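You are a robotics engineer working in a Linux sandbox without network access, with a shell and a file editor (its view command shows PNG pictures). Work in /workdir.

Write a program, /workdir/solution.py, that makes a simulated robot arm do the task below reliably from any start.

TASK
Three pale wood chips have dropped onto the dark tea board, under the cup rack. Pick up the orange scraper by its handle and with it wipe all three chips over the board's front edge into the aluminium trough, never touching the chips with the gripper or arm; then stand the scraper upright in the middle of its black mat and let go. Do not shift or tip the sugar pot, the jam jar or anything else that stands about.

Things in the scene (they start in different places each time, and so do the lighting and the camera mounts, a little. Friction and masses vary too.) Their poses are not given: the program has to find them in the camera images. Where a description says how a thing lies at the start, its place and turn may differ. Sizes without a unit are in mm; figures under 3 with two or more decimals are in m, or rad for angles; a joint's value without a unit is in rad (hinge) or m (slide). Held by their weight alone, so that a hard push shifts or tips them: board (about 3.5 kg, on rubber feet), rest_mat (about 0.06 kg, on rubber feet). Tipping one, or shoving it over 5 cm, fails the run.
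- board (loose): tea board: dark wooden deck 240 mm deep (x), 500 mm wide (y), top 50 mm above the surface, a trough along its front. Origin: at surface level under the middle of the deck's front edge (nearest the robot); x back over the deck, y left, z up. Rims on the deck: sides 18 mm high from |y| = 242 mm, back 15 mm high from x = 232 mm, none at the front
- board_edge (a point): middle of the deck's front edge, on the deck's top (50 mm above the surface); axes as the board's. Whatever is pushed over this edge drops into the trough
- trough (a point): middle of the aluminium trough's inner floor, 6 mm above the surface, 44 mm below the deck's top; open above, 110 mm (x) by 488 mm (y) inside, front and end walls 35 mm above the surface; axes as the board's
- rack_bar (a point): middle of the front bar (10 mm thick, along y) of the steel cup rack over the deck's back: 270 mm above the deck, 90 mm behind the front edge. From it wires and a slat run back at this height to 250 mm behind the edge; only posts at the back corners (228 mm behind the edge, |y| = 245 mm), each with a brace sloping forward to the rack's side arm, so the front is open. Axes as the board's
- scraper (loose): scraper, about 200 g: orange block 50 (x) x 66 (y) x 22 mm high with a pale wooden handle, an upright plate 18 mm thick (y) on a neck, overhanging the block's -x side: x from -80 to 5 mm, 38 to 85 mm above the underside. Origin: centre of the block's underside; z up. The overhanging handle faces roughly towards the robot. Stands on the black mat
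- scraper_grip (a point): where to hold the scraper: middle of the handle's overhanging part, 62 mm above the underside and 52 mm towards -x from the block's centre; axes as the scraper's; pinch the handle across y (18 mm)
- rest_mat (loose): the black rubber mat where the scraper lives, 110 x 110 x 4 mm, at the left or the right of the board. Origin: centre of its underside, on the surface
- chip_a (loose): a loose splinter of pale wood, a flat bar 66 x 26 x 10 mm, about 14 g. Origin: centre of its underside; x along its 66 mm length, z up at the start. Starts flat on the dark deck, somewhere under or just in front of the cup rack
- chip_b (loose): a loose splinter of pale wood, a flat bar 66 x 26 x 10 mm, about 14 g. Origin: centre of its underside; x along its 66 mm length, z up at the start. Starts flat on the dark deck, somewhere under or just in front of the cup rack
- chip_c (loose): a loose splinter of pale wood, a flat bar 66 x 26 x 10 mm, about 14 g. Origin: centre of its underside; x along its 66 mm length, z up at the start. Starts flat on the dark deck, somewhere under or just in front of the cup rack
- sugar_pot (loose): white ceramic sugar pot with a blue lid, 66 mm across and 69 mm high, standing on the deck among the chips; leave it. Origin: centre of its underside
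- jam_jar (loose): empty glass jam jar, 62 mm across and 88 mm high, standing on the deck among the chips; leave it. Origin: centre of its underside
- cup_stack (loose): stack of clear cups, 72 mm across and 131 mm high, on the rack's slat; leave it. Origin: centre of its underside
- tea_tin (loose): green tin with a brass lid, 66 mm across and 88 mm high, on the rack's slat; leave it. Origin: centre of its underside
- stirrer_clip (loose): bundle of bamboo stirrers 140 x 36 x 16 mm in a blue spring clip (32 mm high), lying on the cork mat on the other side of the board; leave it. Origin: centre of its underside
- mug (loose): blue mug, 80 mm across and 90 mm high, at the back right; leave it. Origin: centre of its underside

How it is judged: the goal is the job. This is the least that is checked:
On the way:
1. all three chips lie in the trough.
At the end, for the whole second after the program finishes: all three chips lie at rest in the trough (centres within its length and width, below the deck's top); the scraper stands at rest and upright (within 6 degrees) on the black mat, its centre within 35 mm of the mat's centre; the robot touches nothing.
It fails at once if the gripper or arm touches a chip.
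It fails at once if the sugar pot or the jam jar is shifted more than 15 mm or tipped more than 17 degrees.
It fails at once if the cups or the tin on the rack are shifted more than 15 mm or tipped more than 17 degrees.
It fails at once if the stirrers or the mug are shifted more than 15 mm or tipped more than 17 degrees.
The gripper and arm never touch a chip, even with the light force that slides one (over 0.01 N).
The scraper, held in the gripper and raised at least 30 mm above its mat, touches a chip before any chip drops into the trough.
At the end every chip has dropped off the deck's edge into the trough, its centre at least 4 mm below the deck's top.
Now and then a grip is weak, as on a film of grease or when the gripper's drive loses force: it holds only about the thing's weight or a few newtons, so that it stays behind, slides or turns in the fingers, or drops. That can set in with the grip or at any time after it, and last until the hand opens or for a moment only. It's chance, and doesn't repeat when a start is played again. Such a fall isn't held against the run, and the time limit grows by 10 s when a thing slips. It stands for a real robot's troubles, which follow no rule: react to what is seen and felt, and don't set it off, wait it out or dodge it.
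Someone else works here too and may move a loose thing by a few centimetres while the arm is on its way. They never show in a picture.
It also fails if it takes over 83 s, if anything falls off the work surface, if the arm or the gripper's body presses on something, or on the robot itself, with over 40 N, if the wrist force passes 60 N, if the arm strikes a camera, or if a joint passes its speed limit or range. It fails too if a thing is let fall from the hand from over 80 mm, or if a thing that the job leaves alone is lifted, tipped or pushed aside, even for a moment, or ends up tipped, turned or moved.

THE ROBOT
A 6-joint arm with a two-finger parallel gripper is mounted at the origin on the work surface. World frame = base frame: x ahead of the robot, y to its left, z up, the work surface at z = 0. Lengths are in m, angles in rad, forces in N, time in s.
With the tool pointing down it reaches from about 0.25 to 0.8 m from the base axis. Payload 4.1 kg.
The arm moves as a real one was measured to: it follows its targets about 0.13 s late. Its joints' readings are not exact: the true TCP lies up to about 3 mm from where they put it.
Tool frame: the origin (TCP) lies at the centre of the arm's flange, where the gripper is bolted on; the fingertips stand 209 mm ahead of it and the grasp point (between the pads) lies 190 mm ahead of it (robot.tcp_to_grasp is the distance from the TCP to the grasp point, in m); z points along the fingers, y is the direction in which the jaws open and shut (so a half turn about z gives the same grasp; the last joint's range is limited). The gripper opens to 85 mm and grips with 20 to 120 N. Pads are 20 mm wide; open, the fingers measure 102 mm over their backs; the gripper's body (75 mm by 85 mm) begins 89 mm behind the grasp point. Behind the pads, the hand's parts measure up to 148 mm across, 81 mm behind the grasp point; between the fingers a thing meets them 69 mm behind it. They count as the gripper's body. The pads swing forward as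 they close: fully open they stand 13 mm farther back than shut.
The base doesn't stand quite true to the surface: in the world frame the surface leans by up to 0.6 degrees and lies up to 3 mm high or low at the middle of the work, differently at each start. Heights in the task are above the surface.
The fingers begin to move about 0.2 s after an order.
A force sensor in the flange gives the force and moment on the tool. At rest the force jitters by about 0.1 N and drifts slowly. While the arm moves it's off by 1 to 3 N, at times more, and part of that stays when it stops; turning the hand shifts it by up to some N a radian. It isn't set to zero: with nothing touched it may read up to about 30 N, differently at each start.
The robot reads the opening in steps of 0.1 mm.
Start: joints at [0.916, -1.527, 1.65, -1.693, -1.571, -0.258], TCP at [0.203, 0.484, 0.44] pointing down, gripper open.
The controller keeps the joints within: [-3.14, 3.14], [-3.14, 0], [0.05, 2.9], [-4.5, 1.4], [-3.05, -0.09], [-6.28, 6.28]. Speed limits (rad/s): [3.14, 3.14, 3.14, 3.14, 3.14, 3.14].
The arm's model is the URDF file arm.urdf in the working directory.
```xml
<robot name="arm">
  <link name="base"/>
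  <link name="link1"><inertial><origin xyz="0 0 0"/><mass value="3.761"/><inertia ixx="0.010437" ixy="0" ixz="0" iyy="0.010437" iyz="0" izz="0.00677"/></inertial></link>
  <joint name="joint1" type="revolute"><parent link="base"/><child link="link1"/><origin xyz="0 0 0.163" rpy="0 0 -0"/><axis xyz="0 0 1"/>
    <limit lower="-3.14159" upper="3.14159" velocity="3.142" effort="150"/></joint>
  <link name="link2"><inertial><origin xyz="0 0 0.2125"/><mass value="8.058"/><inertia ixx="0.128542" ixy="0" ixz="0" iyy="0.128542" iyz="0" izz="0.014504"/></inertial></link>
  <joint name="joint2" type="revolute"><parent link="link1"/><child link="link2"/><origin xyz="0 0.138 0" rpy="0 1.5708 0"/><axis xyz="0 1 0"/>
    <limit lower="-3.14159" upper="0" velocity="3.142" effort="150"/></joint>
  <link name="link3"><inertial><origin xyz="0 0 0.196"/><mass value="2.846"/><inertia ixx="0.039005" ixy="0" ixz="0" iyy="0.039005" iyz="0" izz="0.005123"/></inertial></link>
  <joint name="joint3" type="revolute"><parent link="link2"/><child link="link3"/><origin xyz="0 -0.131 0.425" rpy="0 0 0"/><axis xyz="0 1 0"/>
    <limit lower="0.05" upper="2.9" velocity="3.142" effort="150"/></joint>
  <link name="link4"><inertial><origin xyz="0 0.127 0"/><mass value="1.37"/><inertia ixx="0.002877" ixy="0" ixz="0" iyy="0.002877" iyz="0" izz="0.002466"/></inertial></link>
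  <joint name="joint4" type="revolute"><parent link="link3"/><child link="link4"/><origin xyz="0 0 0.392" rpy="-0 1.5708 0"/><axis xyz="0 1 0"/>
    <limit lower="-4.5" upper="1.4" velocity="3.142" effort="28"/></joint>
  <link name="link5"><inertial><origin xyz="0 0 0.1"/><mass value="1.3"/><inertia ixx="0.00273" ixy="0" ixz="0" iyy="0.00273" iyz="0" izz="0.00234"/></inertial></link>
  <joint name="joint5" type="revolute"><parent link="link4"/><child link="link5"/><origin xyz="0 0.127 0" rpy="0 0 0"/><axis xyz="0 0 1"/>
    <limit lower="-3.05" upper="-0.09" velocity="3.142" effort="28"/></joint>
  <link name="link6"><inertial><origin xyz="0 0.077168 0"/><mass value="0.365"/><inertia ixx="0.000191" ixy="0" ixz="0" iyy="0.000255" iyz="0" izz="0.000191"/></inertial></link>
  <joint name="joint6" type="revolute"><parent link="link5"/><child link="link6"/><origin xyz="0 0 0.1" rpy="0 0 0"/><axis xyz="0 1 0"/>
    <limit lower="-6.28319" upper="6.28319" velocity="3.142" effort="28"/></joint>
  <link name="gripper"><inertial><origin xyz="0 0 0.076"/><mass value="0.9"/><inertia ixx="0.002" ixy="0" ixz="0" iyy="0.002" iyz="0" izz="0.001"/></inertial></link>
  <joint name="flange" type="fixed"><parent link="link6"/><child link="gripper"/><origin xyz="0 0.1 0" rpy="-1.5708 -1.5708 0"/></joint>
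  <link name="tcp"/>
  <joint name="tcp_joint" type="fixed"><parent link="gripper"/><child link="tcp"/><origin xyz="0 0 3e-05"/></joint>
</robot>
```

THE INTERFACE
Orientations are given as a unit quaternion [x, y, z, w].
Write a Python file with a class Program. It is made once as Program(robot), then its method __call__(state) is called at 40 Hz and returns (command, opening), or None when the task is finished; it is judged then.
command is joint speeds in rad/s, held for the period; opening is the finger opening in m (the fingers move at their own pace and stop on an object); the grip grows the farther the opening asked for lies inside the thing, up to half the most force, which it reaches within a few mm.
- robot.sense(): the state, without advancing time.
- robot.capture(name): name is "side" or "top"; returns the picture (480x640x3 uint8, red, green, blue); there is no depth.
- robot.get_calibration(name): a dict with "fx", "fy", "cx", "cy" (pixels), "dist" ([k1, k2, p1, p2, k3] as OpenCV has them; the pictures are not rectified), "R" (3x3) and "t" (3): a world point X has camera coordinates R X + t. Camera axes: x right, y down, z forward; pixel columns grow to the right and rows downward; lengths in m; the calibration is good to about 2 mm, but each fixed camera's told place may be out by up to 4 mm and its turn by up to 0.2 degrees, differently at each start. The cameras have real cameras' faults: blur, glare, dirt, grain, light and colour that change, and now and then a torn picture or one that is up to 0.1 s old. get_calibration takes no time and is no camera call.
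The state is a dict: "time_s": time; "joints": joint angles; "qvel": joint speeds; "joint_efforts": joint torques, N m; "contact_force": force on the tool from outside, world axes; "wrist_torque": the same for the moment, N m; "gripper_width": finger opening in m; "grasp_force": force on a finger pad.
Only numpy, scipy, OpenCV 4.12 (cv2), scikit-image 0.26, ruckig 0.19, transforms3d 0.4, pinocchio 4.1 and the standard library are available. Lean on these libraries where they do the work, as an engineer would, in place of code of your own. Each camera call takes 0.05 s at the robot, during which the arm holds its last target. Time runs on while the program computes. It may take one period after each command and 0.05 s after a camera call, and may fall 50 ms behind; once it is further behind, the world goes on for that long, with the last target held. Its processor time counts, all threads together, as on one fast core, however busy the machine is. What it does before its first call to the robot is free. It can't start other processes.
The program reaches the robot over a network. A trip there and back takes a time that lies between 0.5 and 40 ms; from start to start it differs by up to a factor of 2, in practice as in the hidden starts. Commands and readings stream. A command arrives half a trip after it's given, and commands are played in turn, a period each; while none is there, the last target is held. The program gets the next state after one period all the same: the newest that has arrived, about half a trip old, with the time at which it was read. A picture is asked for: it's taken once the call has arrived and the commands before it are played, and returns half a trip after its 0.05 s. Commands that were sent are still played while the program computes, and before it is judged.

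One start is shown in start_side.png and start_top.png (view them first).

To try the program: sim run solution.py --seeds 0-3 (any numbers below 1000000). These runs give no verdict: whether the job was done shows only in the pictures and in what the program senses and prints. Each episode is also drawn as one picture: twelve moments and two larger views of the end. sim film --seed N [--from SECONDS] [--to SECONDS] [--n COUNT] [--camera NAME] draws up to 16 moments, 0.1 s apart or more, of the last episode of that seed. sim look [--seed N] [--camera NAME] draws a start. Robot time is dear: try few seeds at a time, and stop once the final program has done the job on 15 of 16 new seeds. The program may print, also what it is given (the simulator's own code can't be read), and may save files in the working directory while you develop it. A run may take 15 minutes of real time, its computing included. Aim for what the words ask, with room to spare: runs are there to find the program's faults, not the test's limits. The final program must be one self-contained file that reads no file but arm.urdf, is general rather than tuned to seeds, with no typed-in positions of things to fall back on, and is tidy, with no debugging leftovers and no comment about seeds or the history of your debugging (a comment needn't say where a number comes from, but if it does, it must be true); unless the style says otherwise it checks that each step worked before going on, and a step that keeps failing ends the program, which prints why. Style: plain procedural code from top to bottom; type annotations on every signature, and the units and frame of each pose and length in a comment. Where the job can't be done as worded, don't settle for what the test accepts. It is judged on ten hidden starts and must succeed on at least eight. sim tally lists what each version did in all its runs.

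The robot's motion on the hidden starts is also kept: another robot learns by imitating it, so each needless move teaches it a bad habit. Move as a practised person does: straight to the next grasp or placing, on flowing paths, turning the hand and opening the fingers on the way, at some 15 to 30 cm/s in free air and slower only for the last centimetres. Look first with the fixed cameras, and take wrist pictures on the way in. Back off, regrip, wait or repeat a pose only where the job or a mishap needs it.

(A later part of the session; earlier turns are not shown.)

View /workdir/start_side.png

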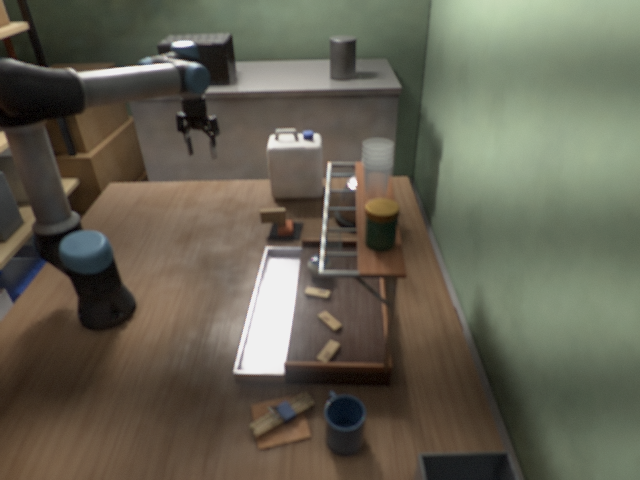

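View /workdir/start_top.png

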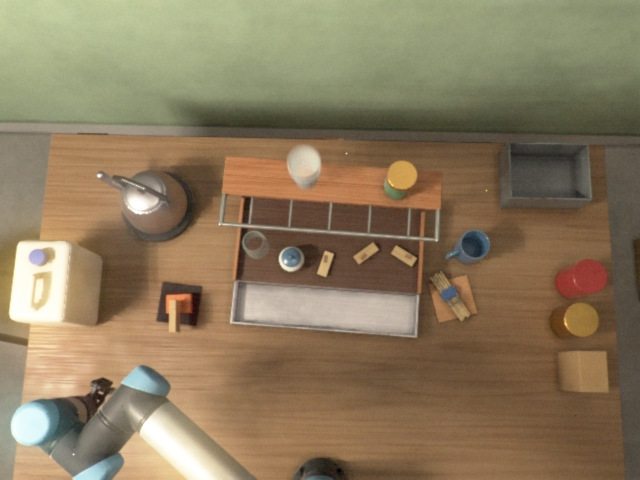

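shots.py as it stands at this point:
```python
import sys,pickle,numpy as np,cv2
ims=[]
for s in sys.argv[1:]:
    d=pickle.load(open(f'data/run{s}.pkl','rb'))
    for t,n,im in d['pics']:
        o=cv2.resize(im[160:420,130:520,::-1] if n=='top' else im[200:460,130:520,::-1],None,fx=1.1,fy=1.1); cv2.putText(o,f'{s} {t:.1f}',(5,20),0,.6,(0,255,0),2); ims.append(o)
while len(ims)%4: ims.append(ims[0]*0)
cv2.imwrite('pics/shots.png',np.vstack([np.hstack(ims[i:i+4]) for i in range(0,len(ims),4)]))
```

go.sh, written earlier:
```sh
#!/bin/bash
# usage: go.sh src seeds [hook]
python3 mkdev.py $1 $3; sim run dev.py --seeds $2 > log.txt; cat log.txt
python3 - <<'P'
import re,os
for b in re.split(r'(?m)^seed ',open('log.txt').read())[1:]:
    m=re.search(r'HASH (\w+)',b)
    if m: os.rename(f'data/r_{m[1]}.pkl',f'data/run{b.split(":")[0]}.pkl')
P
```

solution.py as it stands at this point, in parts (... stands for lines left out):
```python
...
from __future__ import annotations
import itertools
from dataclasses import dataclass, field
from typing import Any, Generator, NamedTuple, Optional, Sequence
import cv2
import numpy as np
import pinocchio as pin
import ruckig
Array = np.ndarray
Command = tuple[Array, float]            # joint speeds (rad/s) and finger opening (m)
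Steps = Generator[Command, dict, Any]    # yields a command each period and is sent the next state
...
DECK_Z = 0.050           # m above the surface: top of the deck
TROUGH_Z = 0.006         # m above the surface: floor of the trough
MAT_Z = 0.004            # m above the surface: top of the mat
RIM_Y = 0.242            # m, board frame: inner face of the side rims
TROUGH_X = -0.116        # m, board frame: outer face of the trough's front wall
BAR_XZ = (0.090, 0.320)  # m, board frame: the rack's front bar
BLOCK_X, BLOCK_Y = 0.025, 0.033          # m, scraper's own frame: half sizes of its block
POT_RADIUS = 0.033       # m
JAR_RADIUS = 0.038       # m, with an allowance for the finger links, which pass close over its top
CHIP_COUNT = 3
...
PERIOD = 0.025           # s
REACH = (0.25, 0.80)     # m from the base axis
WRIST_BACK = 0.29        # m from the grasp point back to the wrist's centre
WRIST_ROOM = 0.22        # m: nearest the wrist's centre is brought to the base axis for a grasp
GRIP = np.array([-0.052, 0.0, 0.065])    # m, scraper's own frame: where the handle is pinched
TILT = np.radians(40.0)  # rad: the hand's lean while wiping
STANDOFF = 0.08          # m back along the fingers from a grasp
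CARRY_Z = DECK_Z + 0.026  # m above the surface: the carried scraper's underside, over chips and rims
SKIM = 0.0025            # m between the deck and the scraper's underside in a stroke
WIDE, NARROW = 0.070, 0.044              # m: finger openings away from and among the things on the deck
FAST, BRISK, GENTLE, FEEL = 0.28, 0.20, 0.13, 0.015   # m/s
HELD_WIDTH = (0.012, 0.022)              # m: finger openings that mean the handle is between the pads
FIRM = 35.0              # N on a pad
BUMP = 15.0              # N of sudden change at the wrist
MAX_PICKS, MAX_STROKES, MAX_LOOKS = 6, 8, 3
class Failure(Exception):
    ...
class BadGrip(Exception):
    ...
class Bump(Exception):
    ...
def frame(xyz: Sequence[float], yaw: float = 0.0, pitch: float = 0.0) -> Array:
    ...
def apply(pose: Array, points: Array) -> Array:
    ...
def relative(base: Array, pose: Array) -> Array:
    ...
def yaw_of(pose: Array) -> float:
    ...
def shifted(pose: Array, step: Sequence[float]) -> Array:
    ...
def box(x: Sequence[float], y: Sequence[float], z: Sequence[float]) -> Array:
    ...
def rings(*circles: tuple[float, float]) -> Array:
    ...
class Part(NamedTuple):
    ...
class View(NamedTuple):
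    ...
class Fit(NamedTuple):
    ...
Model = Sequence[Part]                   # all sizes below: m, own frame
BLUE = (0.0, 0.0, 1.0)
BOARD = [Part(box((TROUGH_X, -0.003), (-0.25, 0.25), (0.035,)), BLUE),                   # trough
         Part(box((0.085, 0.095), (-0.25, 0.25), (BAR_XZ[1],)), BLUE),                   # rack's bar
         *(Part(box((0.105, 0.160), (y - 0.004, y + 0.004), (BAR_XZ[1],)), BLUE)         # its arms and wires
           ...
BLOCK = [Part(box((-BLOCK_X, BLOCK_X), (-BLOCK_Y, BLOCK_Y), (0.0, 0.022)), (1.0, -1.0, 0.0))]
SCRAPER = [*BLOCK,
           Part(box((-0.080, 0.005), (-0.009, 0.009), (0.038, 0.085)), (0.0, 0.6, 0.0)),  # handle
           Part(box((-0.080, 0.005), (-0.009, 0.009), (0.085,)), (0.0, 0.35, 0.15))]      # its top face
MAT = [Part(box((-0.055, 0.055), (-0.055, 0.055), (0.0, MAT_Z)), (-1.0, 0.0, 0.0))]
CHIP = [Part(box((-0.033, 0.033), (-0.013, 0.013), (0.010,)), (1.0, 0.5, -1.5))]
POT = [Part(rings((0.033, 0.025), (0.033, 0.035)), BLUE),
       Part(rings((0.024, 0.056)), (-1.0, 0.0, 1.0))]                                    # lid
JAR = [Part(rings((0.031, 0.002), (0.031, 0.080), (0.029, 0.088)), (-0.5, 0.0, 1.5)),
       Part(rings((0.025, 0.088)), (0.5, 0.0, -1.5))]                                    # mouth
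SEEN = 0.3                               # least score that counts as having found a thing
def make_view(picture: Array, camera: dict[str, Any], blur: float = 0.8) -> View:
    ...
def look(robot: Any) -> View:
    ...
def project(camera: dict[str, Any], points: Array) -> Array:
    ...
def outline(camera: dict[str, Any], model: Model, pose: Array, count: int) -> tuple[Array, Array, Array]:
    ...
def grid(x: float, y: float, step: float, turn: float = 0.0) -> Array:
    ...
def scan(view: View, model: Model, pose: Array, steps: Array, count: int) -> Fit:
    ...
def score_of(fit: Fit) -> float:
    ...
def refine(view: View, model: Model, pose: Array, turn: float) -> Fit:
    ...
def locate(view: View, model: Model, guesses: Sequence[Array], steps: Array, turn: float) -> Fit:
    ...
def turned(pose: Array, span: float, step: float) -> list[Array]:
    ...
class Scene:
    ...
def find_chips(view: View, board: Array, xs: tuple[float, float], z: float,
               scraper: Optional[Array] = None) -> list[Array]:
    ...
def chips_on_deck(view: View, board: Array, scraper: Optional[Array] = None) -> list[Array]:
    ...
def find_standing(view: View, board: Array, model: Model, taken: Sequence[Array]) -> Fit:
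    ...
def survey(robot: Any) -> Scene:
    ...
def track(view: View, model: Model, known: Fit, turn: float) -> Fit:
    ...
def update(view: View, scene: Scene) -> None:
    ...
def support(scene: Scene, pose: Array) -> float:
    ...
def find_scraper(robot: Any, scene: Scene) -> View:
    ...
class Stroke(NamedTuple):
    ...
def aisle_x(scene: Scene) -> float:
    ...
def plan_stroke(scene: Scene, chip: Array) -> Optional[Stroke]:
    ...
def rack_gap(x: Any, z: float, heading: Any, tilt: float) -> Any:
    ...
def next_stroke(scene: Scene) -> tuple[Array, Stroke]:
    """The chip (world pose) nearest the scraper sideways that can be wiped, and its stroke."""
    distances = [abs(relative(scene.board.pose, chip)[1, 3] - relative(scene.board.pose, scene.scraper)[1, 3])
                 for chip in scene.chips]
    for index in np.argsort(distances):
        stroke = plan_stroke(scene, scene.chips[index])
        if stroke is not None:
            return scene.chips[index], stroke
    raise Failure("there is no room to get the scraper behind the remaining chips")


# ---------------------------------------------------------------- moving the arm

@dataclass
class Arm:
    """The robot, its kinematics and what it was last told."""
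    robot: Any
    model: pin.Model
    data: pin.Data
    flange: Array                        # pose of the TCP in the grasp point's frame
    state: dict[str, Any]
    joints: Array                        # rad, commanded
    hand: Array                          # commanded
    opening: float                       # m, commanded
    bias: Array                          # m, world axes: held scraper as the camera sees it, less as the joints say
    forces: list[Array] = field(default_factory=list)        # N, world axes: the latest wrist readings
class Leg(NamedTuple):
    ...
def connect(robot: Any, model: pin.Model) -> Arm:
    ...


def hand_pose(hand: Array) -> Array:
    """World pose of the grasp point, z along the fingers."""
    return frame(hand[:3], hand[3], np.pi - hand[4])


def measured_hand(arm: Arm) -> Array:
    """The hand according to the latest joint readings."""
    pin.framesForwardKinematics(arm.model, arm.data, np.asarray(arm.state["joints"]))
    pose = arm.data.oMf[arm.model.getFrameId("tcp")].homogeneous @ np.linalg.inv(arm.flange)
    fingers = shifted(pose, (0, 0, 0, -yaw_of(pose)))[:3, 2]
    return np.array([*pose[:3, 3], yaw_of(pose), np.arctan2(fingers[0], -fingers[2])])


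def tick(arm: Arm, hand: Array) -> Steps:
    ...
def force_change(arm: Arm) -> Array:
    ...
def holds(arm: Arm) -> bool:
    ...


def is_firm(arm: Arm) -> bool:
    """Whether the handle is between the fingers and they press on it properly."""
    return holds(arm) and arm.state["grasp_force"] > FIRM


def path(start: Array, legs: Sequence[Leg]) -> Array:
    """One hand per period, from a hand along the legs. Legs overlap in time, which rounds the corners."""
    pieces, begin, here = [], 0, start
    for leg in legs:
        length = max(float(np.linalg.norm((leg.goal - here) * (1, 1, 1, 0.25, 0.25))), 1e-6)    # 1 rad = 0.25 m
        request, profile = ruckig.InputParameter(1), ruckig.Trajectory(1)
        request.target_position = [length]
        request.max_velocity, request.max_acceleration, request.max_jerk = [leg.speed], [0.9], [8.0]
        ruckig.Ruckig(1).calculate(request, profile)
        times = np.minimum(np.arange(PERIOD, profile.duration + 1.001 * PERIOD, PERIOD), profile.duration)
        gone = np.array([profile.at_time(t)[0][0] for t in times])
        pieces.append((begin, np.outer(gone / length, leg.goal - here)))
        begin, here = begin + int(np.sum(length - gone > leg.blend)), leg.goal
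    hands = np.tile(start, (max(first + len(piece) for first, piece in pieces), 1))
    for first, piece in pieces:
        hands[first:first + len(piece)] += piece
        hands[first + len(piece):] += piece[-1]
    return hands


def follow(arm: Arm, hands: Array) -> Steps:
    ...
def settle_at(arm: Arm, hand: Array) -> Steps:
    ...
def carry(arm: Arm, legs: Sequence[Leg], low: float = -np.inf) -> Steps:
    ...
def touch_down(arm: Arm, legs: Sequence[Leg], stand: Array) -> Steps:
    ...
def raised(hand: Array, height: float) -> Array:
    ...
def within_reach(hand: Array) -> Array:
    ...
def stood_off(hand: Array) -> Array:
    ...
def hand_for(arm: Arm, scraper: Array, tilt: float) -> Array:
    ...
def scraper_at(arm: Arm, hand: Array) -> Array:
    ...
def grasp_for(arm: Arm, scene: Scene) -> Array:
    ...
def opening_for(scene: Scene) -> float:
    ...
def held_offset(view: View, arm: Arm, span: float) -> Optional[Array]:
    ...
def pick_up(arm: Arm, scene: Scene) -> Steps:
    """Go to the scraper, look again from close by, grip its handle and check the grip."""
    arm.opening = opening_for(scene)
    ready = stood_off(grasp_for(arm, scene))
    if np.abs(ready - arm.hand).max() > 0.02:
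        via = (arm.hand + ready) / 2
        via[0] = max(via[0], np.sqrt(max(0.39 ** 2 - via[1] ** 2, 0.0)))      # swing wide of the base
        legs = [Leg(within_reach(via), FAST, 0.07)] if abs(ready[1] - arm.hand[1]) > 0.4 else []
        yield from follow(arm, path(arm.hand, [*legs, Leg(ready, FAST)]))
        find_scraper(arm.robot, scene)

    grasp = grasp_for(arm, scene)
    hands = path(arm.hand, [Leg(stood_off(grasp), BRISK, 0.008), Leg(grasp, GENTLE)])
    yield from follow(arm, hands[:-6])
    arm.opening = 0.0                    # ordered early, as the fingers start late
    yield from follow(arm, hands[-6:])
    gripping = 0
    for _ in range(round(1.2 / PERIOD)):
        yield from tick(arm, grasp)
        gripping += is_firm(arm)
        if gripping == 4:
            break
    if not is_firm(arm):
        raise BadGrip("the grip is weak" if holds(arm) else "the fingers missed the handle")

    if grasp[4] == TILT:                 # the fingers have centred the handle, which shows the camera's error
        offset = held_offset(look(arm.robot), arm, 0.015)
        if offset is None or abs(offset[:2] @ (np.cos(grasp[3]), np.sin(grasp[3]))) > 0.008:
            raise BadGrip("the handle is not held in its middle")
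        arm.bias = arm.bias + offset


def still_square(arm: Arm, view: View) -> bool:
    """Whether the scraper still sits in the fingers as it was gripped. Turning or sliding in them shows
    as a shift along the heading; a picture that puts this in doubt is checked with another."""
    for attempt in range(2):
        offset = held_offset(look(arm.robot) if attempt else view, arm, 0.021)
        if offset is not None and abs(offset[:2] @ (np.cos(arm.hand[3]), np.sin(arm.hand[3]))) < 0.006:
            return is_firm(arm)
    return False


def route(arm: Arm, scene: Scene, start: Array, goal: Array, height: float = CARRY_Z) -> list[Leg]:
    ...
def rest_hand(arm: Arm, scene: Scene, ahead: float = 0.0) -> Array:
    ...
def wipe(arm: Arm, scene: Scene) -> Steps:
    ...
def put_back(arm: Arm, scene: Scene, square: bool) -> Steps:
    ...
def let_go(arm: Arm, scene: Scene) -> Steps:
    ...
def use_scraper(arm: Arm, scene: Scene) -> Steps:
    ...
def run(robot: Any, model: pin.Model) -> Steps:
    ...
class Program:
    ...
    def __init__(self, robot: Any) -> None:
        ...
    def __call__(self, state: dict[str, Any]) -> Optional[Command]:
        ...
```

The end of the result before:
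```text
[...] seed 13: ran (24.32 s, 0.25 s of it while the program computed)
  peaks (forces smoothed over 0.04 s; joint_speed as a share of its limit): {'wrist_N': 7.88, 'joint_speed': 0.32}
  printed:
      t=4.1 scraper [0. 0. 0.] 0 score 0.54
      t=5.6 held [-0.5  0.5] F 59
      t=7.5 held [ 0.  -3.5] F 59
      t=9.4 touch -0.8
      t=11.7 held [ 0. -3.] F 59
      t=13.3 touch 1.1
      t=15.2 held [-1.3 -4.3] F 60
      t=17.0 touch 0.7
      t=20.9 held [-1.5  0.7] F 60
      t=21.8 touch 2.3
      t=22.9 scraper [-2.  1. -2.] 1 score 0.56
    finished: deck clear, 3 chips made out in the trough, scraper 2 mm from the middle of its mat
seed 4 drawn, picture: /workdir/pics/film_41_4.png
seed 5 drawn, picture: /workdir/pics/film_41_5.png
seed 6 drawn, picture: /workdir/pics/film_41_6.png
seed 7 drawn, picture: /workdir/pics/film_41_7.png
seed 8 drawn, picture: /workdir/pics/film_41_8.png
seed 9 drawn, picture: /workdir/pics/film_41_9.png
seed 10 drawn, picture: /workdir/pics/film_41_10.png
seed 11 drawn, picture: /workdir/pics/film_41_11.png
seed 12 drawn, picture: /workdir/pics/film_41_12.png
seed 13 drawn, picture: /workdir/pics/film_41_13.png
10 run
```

```bash
cd /workdir; python3 - <<'E'
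s=open('solution.py').read()
def rep(a,b):
    global s
    assert s.count(a)==1,a
    s=s.replace(a,b)
rep("SKIM = 0.0025 ","SKIM = 0.002  ")
rep('''    """Whether the scraper still sits in the fingers as it was gripped. Turning or sliding in them shows
    as a shift along the heading; a picture that puts this in doubt is checked with another."""
    for attempt in range(2):
        offset = held_offset(look(arm.robot) if attempt else view, arm, 0.021)
        if offset is not None and abs(offset[:2] @ (np.cos(arm.hand[3]), np.sin(arm.hand[3]))) < 0.006:
            return is_firm(arm)
''','''    """Whether the scraper still sits in the fingers as last seen. Turning or sliding in them shows as a
    shift along the heading; a picture that puts this in doubt is checked with another."""
    for attempt in range(2):
        offset = held_offset(look(arm.robot) if attempt else view, arm, 0.021)
        if offset is not None and abs(offset @ heading_of(arm.hand) - arm.creep) < 0.007:
            arm.creep = float(offset @ heading_of(arm.hand))
            return is_firm(arm) and abs(arm.creep) < 0.011
''')
rep('''abs(offset[:2] @ (np.cos(grasp[3]), np.sin(grasp[3]))) > 0.008:''','''abs(offset @ heading_of(grasp)) > 0.008:''')
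rep("        arm.bias = arm.bias + offset\n","        arm.bias, arm.creep = arm.bias + offset, 0.0\n")
rep('''    forces: list''','''    creep: float = 0.0                   # m along the heading: how far the block has shifted since it was gripped
    forces: list''')
rep('''def measured_hand(''','''def heading_of(hand: Array) -> Array:
    """Level unit vector (world axes) along a hand's heading."""
    return np.array([np.cos(hand[3]), np.sin(hand[3]), 0.0])


def measured_hand(''')
rep("    if np.abs(ready - arm.hand).max() > 0.02:","    if distance(arm.hand, ready) > 0.03:")
rep("max(float(np.linalg.norm((leg.goal - here) * (1, 1, 1, 0.25, 0.25))), 1e-6)    # 1 rad = 0.25 m","max(distance(here, leg.goal), 1e-6)")
rep('''def path(start''','''def distance(one: Array, other: Array) -> float:
    """Distance (m) between two hands, a radian of turn counting as 0.25 m."""
    return float(np.linalg.norm((other - one) * (1, 1, 1, 0.25, 0.25)))


def path(start''')
open('solution.py','w').write(s)
E
cat > hookf.py <<'E'
import glob as _g
def _seed(cal):
    for f in _g.glob('/workdir/data/s*.pkl'):
        if np.allclose(_pk.load(open(f,'rb'))['cal']['top']['t'],cal['t']): return int(f.split('/s')[-1][:-4])
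def _hook(s,st,out):
    if not hasattr(s,'sc'): s.sc=SCEN.get(_seed(s.r.get_calibration('top'))); s.t0=None; s.over=False; print('SCEN',s.sc)
    if s.t0 is None and st['grasp_force']>50: s.t0=st['time_s']
    if s.sc and s.t0 and not s.over:
        T,w,dur,spoof=s.sc; t=st['time_s']-s.t0
        if t>T:
            if out[1]>0.02 or t>T+dur: s.over=True; print('  fault ends',round(st['time_s'],1))
            else:
                if not hasattr(s,'said'): s.said=1; print('  fault at',round(st['time_s'],1))
                return out[0],w
    return out
_call=_P.__call__
def _c(self,st):
    if SPOOF and st['gripper_width']>.012 and st['gripper_width']<.03: st=dict(st,grasp_force=60.,gripper_width=.0163)
    return _call(self,st)
_P.__call__=_c
E
(cat hook0.py hookf.py; echo "SPOOF=False; SCEN={0:(1.2,.0178,99,0),1:(2.4,.0178,99,0),2:(4.2,.0178,99,0),3:(1.3,.022,.15,0),4:(5.2,.022,.15,0),5:(.7,.022,.15,0)}") > h1.py; ./go.sh solution.py 0-5 h1.py | grep -v "HASH\|drawn"
```

```text
seed 0: ran (32.79 s, 0.4 s of it while the program computed)
  peaks (forces smoothed over 0.04 s; joint_speed as a share of its limit): {'wrist_N': 21.4, 'joint_speed': 0.42}
  printed:
    SCEN (1.2, 0.0178, 99, 0)
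      t=4.1 scraper [ 0. -0.  0.] 0 score 0.54
      t=5.6 held [0.  1.7] F 60
      fault at 6.8
      t=7.6 held None F 6
      t=7.6 held [-28.2   2.2] F 6
    the scraper may have shifted in the fingers: standing it on the mat
      t=9.5 touch 36.0
      fault ends 9.5
      t=10.6 scraper [-76.   5. -40.] 3 score 0.36
      t=11.5 scraper [-6. -1.  0.] -3 score 0.44
      t=13.2 held [3. 0.] F 59
      t=15.1 held [-1.3 -3. ] F 59
      t=16.8 touch 0.7
      t=18.9 held [ 0.  -3.7] F 58
      t=20.7 touch 0.6
      t=23.3 held [ 0.  -3.5] F 59
      t=25.1 touch 1.3
      t=29.3 held [-2.5  1.3] F 59
      t=30.2 touch 1.2
      t=31.4 scraper [-1.  2. -1.] -1 score 0.56
    finished: deck clear, 2 chips made out in the trough, scraper 2 mm from the middle of its mat
seed 1: ran (34.97 s, 0.47 s of it while the program computed)
  peaks (forces smoothed over 0.04 s; joint_speed as a share of its limit): {'wrist_N': 9.45, 'joint_speed': 0.34}
  printed:
    SCEN (2.4, 0.0178, 99, 0)
      t=4.2 scraper [0. 0. 0.] 0 score 0.64
      t=5.7 held [1.5 7.3] F 60
      t=7.4 held [-1.3 -3. ] F 60
      fault at 8.1
      t=8.6 touch 21.0
    the scraper gave way in the fingers on the deck: taking the scraper again
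      fault ends 8.6
      t=9.7 scraper [-13.   1. -10.] -1 score 0.50
      t=11.2 held [13.7  1.5] F 61
    the handle is not held in its middle: taking the scraper again
      t=12.4 scraper [-1.  1.  0.] 0 score 0.51
      t=13.8 held [14.5  1.5] F 61
    the handle is not held in its middle: taking the scraper again
      t=15.0 scraper [13.  1.  0.] 0 score 0.53
      t=16.5 held [0.8 1.3] F 60
      t=18.5 held [-2.5 -4.8] F 59
      t=20.3 touch 0.1
      t=22.6 held [-3.  -4.5] F 60
      t=24.5 touch -0.1
      t=27.1 held [-4.3  4.5] F 60
      t=28.8 touch 1.6
      t=31.6 held [-4.5  1.7] F 60
      t=32.4 touch 4.8
      t=33.5 scraper [-4.  1. -5.] 0 score 0.65
    finished: deck clear, 3 chips made out in the trough, scraper 4 mm from the middle of its mat
seed 2: ran (39.24 s, 0.5 s of it while the program computed)
  peaks (forces smoothed over 0.04 s; joint_speed as a share of its limit): {'wrist_N': 20.48, 'joint_speed': 0.34}
  printed:
    SCEN (4.2, 0.0178, 99, 0)
      t=4.4 scraper [0. 0. 0.] 0 score 0.53
      t=5.9 held [0.5 0.7] F 59
    the grip is weak: taking the scraper again
      t=7.3 scraper [-3.  0. -4.] 0 score 0.52
      t=8.8 held [0.7 0. ] F 59
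      fault at 10.0
      t=10.8 held None F 6
      t=10.8 held None F 6
    the scraper may have shifted in the fingers: standing it on the mat
      t=12.7 touch 38.1
      fault ends 12.7
      t=13.8 scraper [-92.   3. -42.] 9 score 0.30
      t=15.0 scraper [-5.  3.  0.] -10 score 0.43
      t=16.9 held [3.7 1.3] F 61
    the grip is weak: taking the scraper again
      t=18.2 scraper [-4.  2. -1.] -2 score 0.43
      t=19.8 held [ 3.7 -0.7] F 62
      t=21.8 held [-2.3 -3.5] F 61
      t=23.5 touch 2.3
      t=25.9 held [-2.2 -4.7] F 61
      t=27.5 touch 1.3
      t=29.9 held [-0.8 -4.8] F 61
      t=31.6 touch 1.6
      t=35.7 held [-2.5  0.7] F 61
      t=36.6 touch 2.1
      t=37.8 scraper [-2.  2. -2.] -1 score 0.52
    finished: deck clear, 3 chips made out in the trough, scraper 3 mm from the middle of its mat
seed 3: ran (28.64 s, 0.3 s of it while the program computed)
  peaks (forces smoothed over 0.04 s; joint_speed as a share of its limit): {'wrist_N': 7.45, 'joint_speed': 0.31}
  printed:
    SCEN (1.3, 0.022, 0.15, 0)
      t=4.1 scraper [0. 0. 0.] 0 score 0.62
      t=5.7 held [ 0.  -2.2] F 59
    the grip is weak: taking the scraper again
      fault ends 6.9
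      t=7.1 scraper [ -2.   1. -13.] -3 score 0.62
      t=8.8 held [ 0.5 -0.7] F 59
      t=10.4 held [-0.7 -3.5] F 59
      t=12.1 touch 2.5
      t=14.4 held [-1.3 -4.3] F 59
      t=16.2 touch 1.0
      t=19.1 held [-1.5 -4.3] F 60
      t=20.9 touch 1.4
      t=25.1 held [-1.5  1.3] F 60
      t=26.1 touch 2.5
      t=27.2 scraper [-2.  2. -3.] -2 score 0.58
    finished: deck clear, 2 chips made out in the trough, scraper 3 mm from the middle of its mat
seed 4: ran (28.4 s, 0.24 s of it while the program computed)
  peaks (forces smoothed over 0.04 s; joint_speed as a share of its limit): {'wrist_N': 6.63, 'joint_speed': 0.45}
  printed:
    SCEN (5.2, 0.022, 0.15, 0)
      t=4.1 scraper [ 0. -0.  0.] 0 score 0.55
      t=5.5 held [0.5 0. ] F 60
      t=7.2 held [-1.8 -3.7] F 59
      t=8.9 touch 2.2
      fault at 10.7
      fault ends 10.8
    the scraper slipped out of the fingers: taking the scraper again
      t=12.2 scraper [-49. -21. -72.] -28 score 0.53
      t=13.3 scraper [-1.  0.  0.] -1 score 0.56
      t=14.6 held [ 0. -3.] F 60
      t=16.0 held [-0.7  1.3] F 59
      t=17.9 touch -0.8
      t=19.9 held [-0.7 -1.7] F 60
      t=21.7 touch 0.6
      t=25.1 held [-3.   2.5] F 60
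      t=25.9 touch 3.4
      t=27.0 scraper [-2.  4. -3.] -1 score 0.57
    finished: deck clear, 3 chips made out in the trough, scraper 4 mm from the middle of its mat
seed 5: stopped at 8.28 s: the arm or the gripper's body pressed on something with over 40 N (8.28 s, 0.43 s of it while the program computed)
  peaks (forces smoothed over 0.04 s; joint_speed as a share of its limit): {'wrist_N': 5.8, 'joint_speed': 0.51}
  printed:
    SCEN (0.7, 0.022, 0.15, 0)
      t=2.3 scraper [ 0. -0.  0.] -1 score 0.60
      t=3.8 held [-0.7  0.7] F 60
      fault at 4.4
      fault ends 4.6
    the scraper slipped out of the fingers: taking the scraper again
      t=5.9 scraper [ -60. -105.  -76.] 19 score 0.31
      t=7.2 scraper [1. 1. 0.] 1 score 0.31
6 run
```

```bash
cd /workdir; ls -t pics | head -6; python3 shots.py 1 5; cp pics/shots.png pics/shotsA.png; python3 shots.py 2 4; cp $(ls -t pics/film_*_5.png | head -1) pics/last5.png
```

View /workdir/pics/last5.png

View /workdir/pics/shotsA.png

View /workdir/pics/shots.png

```text
film_47_5.png
film_47_4.png
film_47_3.png
film_47_2.png
film_47_1.png
film_47_0.png
```

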